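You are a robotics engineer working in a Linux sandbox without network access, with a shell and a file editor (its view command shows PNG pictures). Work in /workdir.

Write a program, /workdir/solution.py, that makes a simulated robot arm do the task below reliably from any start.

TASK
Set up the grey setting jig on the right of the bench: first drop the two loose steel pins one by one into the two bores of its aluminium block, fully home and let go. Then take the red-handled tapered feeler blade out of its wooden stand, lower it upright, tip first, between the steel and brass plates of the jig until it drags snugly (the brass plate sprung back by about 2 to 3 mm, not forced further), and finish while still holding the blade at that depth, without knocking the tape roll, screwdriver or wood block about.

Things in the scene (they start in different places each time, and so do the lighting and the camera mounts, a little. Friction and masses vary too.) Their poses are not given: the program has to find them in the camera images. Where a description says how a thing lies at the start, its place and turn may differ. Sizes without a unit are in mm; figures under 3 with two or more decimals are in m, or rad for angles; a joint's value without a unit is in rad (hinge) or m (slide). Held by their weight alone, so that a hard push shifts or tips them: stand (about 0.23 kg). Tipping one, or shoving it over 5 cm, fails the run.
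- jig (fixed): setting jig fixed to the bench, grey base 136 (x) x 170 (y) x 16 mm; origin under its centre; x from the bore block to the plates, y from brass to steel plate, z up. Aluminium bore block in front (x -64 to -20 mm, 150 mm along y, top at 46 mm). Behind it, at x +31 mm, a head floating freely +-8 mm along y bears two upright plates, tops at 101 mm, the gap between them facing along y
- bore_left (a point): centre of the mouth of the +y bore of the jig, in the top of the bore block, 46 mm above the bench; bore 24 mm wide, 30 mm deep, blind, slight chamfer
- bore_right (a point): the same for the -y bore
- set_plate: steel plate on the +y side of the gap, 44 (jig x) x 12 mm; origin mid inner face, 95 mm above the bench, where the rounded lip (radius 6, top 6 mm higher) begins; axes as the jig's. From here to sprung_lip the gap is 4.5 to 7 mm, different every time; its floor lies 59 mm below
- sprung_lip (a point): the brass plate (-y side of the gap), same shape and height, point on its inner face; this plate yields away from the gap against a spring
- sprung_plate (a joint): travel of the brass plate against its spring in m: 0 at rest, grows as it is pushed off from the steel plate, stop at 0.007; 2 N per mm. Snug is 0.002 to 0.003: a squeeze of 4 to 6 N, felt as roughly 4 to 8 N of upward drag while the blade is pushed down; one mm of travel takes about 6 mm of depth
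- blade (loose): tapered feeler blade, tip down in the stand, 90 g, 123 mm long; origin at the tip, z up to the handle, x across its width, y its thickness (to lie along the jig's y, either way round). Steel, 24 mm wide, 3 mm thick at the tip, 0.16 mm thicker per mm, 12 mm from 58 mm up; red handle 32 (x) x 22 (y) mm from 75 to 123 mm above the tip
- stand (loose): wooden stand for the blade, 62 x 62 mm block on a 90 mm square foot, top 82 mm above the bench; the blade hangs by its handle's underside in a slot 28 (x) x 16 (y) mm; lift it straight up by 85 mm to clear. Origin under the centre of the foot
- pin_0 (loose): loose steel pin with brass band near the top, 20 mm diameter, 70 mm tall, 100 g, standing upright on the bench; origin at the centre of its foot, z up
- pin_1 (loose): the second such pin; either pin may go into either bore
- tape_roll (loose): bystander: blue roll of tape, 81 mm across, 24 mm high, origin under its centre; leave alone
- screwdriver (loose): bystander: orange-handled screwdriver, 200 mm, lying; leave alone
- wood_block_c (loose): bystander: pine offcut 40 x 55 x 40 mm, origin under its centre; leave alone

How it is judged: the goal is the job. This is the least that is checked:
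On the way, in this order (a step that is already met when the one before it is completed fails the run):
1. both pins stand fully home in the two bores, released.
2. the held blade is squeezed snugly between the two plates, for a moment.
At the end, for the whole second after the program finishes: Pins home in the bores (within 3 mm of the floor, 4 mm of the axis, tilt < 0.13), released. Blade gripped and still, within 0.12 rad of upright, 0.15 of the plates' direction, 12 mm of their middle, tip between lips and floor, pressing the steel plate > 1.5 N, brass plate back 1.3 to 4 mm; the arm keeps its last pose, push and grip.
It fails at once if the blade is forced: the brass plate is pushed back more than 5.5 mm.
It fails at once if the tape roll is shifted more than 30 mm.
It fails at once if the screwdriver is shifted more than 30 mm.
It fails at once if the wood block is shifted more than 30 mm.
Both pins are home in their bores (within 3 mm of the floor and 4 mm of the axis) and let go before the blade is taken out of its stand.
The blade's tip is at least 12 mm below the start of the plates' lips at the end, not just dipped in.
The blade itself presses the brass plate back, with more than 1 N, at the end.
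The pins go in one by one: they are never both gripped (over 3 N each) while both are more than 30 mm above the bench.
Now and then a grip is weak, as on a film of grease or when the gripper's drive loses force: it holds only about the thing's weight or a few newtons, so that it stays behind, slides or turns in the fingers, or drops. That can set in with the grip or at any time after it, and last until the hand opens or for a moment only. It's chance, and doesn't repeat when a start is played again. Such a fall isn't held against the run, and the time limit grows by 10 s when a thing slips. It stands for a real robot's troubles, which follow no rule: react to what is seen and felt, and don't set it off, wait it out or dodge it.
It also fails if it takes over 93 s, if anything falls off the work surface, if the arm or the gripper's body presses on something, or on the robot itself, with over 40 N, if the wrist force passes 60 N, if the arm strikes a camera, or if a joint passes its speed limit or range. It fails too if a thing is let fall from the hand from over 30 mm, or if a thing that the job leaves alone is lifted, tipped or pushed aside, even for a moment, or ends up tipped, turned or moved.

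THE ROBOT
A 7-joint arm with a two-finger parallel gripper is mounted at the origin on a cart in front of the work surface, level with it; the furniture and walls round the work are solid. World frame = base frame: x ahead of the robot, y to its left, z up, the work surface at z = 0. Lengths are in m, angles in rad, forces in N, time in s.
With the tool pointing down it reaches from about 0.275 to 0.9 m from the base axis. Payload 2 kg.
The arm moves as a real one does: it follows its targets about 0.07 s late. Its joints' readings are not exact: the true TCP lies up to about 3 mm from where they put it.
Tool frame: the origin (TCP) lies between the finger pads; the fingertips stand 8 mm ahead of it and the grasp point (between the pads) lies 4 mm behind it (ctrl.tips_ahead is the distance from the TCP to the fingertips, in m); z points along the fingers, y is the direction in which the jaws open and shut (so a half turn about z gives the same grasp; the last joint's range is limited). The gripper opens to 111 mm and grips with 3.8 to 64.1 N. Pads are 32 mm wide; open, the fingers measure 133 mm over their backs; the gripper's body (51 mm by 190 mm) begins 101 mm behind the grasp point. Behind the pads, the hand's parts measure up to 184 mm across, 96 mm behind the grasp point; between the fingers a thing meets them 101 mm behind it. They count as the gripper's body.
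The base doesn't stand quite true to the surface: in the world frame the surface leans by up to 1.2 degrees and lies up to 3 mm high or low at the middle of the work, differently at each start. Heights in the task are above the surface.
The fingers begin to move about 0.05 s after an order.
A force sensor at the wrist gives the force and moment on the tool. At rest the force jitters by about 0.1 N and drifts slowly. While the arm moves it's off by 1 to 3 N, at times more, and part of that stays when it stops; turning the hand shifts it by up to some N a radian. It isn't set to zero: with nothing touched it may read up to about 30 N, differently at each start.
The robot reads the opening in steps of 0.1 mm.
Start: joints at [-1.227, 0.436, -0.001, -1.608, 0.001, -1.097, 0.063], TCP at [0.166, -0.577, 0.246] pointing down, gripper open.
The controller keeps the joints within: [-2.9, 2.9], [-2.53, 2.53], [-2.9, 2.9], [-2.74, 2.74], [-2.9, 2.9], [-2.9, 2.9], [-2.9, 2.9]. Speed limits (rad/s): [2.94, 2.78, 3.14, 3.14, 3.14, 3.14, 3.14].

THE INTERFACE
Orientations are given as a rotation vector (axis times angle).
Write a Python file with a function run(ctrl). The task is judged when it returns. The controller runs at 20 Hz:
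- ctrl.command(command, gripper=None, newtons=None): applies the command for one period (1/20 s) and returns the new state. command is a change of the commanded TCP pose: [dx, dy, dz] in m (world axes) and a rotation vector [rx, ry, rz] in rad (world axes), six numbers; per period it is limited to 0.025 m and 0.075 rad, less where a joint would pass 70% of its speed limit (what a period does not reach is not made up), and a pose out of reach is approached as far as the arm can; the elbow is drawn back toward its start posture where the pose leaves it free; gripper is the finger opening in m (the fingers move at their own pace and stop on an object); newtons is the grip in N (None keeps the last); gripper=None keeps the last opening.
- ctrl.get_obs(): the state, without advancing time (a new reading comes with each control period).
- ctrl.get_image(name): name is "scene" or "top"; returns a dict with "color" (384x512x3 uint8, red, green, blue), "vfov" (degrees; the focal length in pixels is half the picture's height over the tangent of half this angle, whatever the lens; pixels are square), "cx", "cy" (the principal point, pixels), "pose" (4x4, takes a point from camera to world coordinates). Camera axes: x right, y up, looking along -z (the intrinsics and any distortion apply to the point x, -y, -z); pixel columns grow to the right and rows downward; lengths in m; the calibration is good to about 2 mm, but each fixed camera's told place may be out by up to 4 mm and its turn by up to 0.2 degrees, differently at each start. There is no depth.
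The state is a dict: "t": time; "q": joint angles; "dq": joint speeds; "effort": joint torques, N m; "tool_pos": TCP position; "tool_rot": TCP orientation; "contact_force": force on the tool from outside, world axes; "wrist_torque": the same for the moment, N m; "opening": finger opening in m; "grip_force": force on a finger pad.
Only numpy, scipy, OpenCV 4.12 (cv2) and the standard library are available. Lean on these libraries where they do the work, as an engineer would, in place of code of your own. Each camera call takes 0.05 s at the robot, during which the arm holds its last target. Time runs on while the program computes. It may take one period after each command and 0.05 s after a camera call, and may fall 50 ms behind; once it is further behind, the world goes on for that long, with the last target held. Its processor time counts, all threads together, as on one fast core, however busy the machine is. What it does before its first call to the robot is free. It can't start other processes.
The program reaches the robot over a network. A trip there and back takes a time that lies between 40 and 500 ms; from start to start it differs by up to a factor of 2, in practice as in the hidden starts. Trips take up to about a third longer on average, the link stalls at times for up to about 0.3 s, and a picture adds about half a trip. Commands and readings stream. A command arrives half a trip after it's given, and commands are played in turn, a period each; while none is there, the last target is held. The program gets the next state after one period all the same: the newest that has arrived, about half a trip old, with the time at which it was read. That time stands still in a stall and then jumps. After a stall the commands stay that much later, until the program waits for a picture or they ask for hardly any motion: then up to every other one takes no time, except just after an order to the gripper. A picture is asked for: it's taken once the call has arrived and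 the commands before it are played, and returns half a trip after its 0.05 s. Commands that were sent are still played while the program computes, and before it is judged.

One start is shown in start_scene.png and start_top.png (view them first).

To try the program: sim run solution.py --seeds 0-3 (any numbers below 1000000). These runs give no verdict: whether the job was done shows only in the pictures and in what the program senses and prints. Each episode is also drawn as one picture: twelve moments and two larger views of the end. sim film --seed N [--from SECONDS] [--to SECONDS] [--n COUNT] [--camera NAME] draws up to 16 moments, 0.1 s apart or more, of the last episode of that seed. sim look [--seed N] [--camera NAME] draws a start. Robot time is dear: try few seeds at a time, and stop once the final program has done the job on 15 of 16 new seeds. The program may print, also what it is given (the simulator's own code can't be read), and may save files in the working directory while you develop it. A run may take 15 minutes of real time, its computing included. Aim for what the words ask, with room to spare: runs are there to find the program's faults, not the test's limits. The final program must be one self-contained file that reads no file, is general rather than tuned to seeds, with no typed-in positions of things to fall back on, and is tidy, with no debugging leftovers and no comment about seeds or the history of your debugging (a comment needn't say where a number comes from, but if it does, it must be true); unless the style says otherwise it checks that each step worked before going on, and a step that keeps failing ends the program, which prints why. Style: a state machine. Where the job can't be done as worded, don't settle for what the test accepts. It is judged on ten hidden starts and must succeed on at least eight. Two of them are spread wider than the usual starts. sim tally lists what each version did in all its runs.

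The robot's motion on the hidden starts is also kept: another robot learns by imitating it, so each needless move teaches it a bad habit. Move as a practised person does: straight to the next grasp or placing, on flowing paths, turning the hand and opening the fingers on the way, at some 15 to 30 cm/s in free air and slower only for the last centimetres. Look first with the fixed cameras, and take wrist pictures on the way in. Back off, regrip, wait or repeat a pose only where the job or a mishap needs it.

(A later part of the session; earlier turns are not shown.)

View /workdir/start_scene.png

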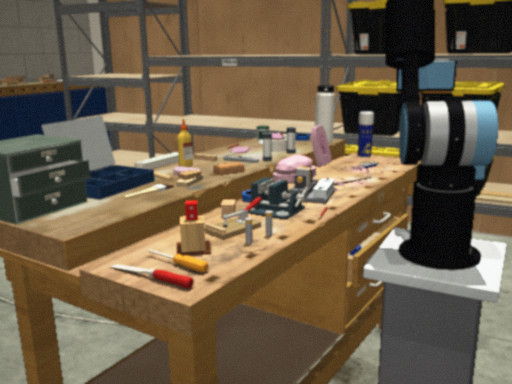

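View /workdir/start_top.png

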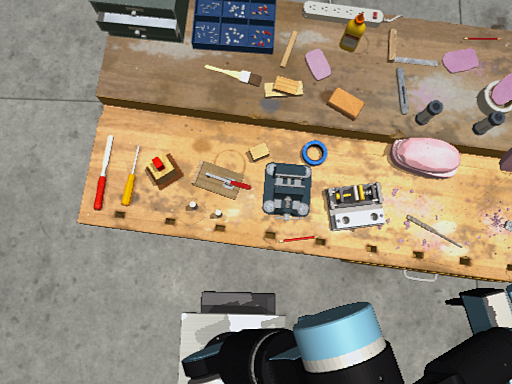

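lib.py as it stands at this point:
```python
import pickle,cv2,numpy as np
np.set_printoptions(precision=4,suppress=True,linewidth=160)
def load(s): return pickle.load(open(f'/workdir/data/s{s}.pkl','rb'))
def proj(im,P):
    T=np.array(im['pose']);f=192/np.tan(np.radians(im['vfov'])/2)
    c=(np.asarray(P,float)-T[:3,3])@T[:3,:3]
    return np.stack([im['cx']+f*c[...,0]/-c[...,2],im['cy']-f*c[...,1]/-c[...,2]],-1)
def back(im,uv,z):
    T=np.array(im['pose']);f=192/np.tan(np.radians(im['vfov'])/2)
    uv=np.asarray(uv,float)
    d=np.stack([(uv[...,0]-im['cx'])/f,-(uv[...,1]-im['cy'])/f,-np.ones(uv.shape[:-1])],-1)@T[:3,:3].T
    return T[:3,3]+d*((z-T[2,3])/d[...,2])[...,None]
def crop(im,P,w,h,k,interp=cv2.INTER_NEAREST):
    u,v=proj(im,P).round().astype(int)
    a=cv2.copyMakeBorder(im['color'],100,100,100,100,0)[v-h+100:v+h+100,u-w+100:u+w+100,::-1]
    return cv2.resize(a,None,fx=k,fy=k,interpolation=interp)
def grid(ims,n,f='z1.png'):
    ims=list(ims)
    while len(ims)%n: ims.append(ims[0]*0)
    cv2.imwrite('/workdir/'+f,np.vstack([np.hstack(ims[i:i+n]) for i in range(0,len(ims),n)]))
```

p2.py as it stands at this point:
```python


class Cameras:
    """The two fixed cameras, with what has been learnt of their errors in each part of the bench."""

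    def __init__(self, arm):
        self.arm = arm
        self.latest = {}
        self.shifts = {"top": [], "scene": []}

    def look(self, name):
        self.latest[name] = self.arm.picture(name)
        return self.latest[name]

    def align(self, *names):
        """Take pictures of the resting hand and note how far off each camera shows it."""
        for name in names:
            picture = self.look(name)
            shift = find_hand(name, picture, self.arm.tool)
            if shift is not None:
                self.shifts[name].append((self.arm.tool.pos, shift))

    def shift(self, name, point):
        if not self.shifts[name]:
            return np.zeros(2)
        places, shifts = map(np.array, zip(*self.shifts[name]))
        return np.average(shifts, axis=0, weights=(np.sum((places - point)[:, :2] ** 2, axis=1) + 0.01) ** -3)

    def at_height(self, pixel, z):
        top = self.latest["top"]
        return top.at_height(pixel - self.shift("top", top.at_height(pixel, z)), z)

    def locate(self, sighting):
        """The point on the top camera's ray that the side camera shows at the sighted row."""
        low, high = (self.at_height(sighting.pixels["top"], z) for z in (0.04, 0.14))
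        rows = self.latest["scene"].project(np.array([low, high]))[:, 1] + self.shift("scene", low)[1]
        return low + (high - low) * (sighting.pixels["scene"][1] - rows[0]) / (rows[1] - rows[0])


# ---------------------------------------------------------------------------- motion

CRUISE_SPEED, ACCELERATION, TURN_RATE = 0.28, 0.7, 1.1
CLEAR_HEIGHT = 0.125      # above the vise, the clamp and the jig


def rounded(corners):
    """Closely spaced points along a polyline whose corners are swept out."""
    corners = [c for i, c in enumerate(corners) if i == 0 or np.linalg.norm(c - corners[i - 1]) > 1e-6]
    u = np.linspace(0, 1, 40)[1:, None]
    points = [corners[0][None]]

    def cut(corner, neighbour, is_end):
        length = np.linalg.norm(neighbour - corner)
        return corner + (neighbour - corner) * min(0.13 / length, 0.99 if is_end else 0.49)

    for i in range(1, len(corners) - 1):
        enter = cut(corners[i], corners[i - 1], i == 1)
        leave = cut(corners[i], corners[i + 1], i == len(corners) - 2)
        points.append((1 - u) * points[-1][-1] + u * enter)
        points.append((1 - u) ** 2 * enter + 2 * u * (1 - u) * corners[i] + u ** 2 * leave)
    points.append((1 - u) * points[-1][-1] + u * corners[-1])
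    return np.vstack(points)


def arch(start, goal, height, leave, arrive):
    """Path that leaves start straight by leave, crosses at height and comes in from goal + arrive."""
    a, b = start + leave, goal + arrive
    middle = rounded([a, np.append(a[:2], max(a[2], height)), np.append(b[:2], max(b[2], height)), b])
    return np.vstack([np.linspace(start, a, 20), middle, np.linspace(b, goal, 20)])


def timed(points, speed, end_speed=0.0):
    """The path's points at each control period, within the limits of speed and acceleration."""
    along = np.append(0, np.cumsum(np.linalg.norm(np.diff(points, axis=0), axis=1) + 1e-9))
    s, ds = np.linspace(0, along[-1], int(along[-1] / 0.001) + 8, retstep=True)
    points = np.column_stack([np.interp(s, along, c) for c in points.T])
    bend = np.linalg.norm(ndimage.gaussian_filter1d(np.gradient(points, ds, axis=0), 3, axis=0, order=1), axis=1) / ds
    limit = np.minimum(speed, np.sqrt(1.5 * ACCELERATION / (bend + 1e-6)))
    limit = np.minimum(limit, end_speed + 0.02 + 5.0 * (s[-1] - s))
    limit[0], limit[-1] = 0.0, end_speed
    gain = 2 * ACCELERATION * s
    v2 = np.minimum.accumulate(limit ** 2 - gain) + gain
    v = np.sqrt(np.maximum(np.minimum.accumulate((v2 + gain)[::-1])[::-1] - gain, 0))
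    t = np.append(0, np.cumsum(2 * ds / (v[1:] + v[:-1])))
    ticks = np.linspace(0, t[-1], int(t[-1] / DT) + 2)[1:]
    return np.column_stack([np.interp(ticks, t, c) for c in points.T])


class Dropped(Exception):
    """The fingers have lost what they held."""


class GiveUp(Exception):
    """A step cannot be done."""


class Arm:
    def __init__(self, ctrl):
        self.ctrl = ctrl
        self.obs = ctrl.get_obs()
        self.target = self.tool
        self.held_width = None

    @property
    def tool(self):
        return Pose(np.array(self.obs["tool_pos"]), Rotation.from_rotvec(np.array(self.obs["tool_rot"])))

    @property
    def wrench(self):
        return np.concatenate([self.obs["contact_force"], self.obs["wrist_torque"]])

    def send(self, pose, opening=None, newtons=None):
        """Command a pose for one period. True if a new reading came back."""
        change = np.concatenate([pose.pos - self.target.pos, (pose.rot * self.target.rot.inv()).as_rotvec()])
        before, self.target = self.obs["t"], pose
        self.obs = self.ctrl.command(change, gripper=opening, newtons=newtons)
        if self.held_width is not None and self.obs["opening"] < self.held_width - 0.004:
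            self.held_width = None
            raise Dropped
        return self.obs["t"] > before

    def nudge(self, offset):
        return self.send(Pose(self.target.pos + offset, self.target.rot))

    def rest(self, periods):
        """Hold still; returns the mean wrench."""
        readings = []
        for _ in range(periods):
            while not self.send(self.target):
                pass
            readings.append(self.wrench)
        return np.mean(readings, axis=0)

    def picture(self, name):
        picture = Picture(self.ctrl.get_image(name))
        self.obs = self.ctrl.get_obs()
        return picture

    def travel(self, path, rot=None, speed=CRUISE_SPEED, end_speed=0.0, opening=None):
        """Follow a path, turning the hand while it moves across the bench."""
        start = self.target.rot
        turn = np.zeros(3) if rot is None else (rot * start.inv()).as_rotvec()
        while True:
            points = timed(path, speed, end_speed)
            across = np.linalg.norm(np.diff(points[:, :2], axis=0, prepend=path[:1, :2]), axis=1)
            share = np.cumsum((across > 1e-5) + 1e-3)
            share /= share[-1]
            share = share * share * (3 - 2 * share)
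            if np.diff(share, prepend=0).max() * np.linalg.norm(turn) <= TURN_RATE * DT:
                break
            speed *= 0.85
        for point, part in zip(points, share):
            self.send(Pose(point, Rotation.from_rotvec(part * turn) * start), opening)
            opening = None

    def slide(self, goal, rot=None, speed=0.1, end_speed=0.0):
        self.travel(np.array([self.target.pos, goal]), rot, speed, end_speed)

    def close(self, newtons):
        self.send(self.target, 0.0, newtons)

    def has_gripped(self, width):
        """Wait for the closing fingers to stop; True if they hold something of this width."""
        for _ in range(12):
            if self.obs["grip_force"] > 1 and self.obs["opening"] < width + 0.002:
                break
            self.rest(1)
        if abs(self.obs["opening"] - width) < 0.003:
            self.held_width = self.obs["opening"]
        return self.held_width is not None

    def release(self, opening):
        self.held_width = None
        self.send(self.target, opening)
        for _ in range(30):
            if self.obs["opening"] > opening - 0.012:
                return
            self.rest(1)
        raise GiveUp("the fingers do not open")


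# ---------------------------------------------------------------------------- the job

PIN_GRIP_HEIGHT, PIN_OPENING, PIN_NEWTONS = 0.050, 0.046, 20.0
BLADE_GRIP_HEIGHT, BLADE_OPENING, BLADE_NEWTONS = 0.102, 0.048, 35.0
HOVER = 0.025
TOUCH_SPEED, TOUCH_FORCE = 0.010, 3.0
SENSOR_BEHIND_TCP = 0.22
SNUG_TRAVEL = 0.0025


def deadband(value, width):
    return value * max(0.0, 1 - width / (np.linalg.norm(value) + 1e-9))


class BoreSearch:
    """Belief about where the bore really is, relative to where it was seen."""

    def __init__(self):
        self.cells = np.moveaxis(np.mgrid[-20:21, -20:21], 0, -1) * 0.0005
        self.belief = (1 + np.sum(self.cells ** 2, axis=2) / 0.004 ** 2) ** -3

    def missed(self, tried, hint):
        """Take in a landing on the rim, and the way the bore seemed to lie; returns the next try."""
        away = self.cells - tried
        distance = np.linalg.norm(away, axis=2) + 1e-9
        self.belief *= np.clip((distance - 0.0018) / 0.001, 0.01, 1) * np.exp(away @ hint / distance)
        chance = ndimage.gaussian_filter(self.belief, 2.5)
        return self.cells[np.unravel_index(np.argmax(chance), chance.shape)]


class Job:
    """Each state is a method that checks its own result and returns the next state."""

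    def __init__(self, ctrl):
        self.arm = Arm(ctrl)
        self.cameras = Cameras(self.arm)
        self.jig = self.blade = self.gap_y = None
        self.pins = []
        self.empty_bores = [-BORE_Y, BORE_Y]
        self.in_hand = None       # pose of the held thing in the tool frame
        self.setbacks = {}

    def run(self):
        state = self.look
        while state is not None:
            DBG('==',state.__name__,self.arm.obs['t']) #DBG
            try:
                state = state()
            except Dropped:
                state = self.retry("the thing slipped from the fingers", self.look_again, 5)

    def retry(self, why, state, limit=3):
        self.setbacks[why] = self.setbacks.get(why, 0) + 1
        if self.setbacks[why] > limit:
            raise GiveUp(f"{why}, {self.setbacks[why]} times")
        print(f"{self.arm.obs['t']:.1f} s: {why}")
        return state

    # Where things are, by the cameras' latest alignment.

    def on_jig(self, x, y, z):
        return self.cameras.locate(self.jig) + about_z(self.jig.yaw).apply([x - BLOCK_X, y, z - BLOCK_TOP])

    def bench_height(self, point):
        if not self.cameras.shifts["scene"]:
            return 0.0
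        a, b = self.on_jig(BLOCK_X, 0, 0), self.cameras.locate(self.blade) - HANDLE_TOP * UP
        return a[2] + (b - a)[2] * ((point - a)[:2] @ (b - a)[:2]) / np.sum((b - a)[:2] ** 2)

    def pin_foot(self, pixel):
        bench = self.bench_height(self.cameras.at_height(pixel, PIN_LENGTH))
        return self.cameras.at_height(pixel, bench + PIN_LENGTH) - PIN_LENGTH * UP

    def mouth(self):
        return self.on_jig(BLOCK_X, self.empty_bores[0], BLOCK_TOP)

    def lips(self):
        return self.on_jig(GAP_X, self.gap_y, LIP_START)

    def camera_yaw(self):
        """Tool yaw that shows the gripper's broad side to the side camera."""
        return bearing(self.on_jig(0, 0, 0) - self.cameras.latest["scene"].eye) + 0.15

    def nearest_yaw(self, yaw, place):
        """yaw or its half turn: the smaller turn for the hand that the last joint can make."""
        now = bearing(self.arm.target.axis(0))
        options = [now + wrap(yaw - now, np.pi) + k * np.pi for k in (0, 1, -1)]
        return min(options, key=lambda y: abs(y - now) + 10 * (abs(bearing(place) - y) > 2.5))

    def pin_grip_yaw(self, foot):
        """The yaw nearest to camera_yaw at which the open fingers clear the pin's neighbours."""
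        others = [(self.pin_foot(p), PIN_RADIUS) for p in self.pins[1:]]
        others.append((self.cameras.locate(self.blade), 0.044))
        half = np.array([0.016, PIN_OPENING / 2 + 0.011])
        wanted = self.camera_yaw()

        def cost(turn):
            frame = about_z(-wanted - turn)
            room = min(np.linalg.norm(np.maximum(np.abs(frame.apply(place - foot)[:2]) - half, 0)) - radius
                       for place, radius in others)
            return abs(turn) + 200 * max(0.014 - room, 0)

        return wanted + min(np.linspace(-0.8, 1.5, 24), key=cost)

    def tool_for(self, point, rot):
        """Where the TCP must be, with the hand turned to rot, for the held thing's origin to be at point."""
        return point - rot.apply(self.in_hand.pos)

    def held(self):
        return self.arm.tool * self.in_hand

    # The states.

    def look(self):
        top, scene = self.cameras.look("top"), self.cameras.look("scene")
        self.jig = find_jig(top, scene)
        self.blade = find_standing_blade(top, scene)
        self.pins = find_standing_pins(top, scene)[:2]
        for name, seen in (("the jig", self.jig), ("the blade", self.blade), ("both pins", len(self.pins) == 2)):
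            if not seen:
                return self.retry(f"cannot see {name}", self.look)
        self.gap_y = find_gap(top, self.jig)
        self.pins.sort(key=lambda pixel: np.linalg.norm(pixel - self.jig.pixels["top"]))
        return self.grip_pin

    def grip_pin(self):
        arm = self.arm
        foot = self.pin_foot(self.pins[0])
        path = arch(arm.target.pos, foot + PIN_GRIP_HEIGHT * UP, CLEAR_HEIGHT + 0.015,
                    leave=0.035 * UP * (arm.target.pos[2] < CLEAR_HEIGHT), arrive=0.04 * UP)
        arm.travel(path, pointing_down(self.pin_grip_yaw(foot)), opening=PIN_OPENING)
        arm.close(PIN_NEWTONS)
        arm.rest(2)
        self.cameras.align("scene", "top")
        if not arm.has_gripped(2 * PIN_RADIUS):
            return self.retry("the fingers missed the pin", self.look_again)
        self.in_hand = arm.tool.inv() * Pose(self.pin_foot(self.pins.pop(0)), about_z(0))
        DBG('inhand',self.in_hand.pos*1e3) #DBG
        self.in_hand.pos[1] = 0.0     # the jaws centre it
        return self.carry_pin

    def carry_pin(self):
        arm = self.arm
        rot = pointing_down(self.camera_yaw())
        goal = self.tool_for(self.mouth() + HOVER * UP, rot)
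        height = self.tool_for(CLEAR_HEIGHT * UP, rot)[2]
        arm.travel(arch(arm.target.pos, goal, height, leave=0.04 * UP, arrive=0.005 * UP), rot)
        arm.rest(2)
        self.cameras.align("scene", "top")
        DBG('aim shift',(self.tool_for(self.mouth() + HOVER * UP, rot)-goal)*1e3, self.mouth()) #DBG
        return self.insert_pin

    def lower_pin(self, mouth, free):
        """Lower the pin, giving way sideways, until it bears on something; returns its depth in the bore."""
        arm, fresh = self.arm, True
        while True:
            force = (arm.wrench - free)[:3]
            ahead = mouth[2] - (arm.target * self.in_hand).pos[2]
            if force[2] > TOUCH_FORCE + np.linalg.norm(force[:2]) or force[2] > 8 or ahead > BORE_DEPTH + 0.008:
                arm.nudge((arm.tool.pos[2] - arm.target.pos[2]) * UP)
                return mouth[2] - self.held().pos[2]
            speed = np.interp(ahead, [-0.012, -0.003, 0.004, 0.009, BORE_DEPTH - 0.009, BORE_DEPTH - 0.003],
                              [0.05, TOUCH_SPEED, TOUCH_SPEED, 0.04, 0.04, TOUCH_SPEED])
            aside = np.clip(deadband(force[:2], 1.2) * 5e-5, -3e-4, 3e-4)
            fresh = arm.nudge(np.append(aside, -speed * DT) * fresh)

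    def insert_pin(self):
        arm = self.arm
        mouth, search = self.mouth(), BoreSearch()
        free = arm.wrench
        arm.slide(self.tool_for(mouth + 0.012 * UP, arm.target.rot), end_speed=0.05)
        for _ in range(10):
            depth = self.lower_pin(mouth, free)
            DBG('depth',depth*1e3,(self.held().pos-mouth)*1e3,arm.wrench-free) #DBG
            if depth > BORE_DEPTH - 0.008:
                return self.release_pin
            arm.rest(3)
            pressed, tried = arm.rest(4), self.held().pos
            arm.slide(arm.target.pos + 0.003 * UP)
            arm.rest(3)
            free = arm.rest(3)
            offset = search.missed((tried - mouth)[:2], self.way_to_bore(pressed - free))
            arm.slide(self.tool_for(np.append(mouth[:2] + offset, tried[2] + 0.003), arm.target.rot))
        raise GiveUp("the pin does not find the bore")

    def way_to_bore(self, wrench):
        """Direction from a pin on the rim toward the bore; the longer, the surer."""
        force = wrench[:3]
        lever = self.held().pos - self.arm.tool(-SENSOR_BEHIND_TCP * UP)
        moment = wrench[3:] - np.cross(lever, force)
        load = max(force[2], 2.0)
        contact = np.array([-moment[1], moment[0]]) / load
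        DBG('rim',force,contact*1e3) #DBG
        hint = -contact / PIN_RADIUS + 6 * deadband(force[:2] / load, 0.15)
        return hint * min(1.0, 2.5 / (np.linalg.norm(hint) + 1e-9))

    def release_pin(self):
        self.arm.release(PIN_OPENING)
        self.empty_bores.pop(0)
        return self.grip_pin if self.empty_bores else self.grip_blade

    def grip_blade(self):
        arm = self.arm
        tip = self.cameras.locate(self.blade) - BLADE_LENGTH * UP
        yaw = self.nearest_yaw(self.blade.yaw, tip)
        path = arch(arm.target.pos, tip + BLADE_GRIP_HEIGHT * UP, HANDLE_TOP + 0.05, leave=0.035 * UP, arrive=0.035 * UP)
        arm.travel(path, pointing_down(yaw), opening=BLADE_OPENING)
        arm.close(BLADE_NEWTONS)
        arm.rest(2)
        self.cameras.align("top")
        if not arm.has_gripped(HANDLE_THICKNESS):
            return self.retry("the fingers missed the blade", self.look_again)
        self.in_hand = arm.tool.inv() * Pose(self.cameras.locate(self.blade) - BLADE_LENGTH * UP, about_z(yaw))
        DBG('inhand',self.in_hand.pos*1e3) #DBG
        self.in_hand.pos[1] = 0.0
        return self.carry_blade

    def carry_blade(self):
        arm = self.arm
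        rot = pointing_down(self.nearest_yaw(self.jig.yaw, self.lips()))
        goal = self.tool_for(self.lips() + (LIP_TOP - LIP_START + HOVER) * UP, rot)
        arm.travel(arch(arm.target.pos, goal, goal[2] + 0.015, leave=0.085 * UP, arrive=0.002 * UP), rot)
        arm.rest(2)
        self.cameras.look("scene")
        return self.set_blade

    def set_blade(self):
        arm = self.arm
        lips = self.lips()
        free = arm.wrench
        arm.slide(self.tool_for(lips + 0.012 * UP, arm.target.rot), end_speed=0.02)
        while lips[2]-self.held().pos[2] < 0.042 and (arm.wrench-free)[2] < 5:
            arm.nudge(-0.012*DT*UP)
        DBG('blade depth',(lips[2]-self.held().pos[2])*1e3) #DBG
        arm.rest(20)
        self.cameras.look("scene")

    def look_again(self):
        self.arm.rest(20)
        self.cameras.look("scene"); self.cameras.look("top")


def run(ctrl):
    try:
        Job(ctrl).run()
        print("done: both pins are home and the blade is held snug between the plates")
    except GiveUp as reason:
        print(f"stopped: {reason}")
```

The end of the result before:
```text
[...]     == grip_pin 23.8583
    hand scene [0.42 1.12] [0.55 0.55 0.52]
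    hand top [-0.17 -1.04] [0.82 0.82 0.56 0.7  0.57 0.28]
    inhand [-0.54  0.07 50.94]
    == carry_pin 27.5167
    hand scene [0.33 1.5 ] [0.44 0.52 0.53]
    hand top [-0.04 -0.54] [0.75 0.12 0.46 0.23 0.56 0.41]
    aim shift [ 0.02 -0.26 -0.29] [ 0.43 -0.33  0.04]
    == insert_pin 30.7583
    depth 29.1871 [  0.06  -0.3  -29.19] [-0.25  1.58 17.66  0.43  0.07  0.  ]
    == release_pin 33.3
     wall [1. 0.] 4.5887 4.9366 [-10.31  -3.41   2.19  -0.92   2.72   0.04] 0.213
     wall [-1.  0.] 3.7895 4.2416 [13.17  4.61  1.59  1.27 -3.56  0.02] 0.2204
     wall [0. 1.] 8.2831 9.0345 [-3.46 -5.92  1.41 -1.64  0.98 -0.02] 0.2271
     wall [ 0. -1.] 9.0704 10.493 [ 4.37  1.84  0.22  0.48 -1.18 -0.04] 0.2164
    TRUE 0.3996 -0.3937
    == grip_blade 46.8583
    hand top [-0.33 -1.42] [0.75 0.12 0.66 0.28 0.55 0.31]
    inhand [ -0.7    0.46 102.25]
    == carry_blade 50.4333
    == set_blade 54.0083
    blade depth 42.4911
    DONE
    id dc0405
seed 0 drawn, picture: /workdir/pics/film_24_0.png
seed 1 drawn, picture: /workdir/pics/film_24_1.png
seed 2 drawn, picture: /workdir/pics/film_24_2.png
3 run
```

```bash
cd /workdir; cat >> lib.py <<'E'
def logs(s): return pickle.load(open(f'/workdir/logs/s{s}.pkl','rb'))
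def plot(series,title='',w=900,h=300,ylim=None):
    a=np.full((h,w,3),255,'u1');X=np.concatenate([s[0] for s in series]);Y=np.concatenate([s[1] for s in series])
    x0,x1=X.min(),X.max();y0,y1=ylim or (Y.min(),Y.max())
    f=lambda x,y:np.stack([40+(x-x0)/(x1-x0+1e-9)*(w-50),h-20-(y-y0)/(y1-y0+1e-9)*(h-40)],-1).astype('i4')
    def tk(a,b):
        s=10**np.floor(np.log10((b-a)/4+1e-9));s*=[1,2,5][int((b-a)/s>10)+int((b-a)/s>20)];return np.arange(np.ceil(a/s)*s,b,s)
    for y in tk(y0,y1): p=f(np.array([x0,x1]),np.array([y,y]));cv2.line(a,tuple(p[0]),tuple(p[1]),(220,)*3);cv2.putText(a,'%g'%round(y,4),(2,p[0][1]),0,.4,0)
    for x in tk(x0,x1): p=f(np.array([x,x]),np.array([y0,y1]));cv2.line(a,tuple(p[0]),tuple(p[1]),(220,)*3);cv2.putText(a,'%g'%round(x,4),(p[0][0],h-5),0,.4,0)
    for s,c in zip(series,[(0,0,255),(0,160,0),(255,0,0),(0,0,0),(200,0,200),(0,150,200)]): cv2.polylines(a,[f(*s)],0,c,1,cv2.LINE_AA)
    cv2.putText(a,title,(50,15),0,.5,0);return a
E
cat > pb.py <<'E'
from lib import *
import sys
o=[]
for s in sys.argv[1:]:
    L,I=logs(s);l=[x[3] for x in L if x[0] in('set_blade','hold_blade')]
    if not l: continue
    F=np.array([x['contact_force'] for x in l]);F-=F[:5].mean(0);z=np.array([x['tool_pos'][2] for x in l])*1e3;t=np.array([x['t'] for x in l])
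    o+=[plot([(t,F[:,i]) for i in range(3)]+[(t,(z[0]-z-31)/10)],s,ylim=(-4,9))]
grid(o,2)
E
python3 pb.py 0 1 2; python3 -c "
from lib import *
o=[]
for s in range(3):
  for st,n,im,ob,h,_ in logs(s)[1]:
    if n=='scene' and st in('carry_pin','carry_blade','set_blade'): o.append(crop(im,ob['tool_pos']-[0,0,.05],30,35,7,cv2.INTER_CUBIC))
grid(o,4,'z2.png')"
```

View /workdir/z1.png

View /workdir/z2.png

View /workdir/pics/film_24_0.png

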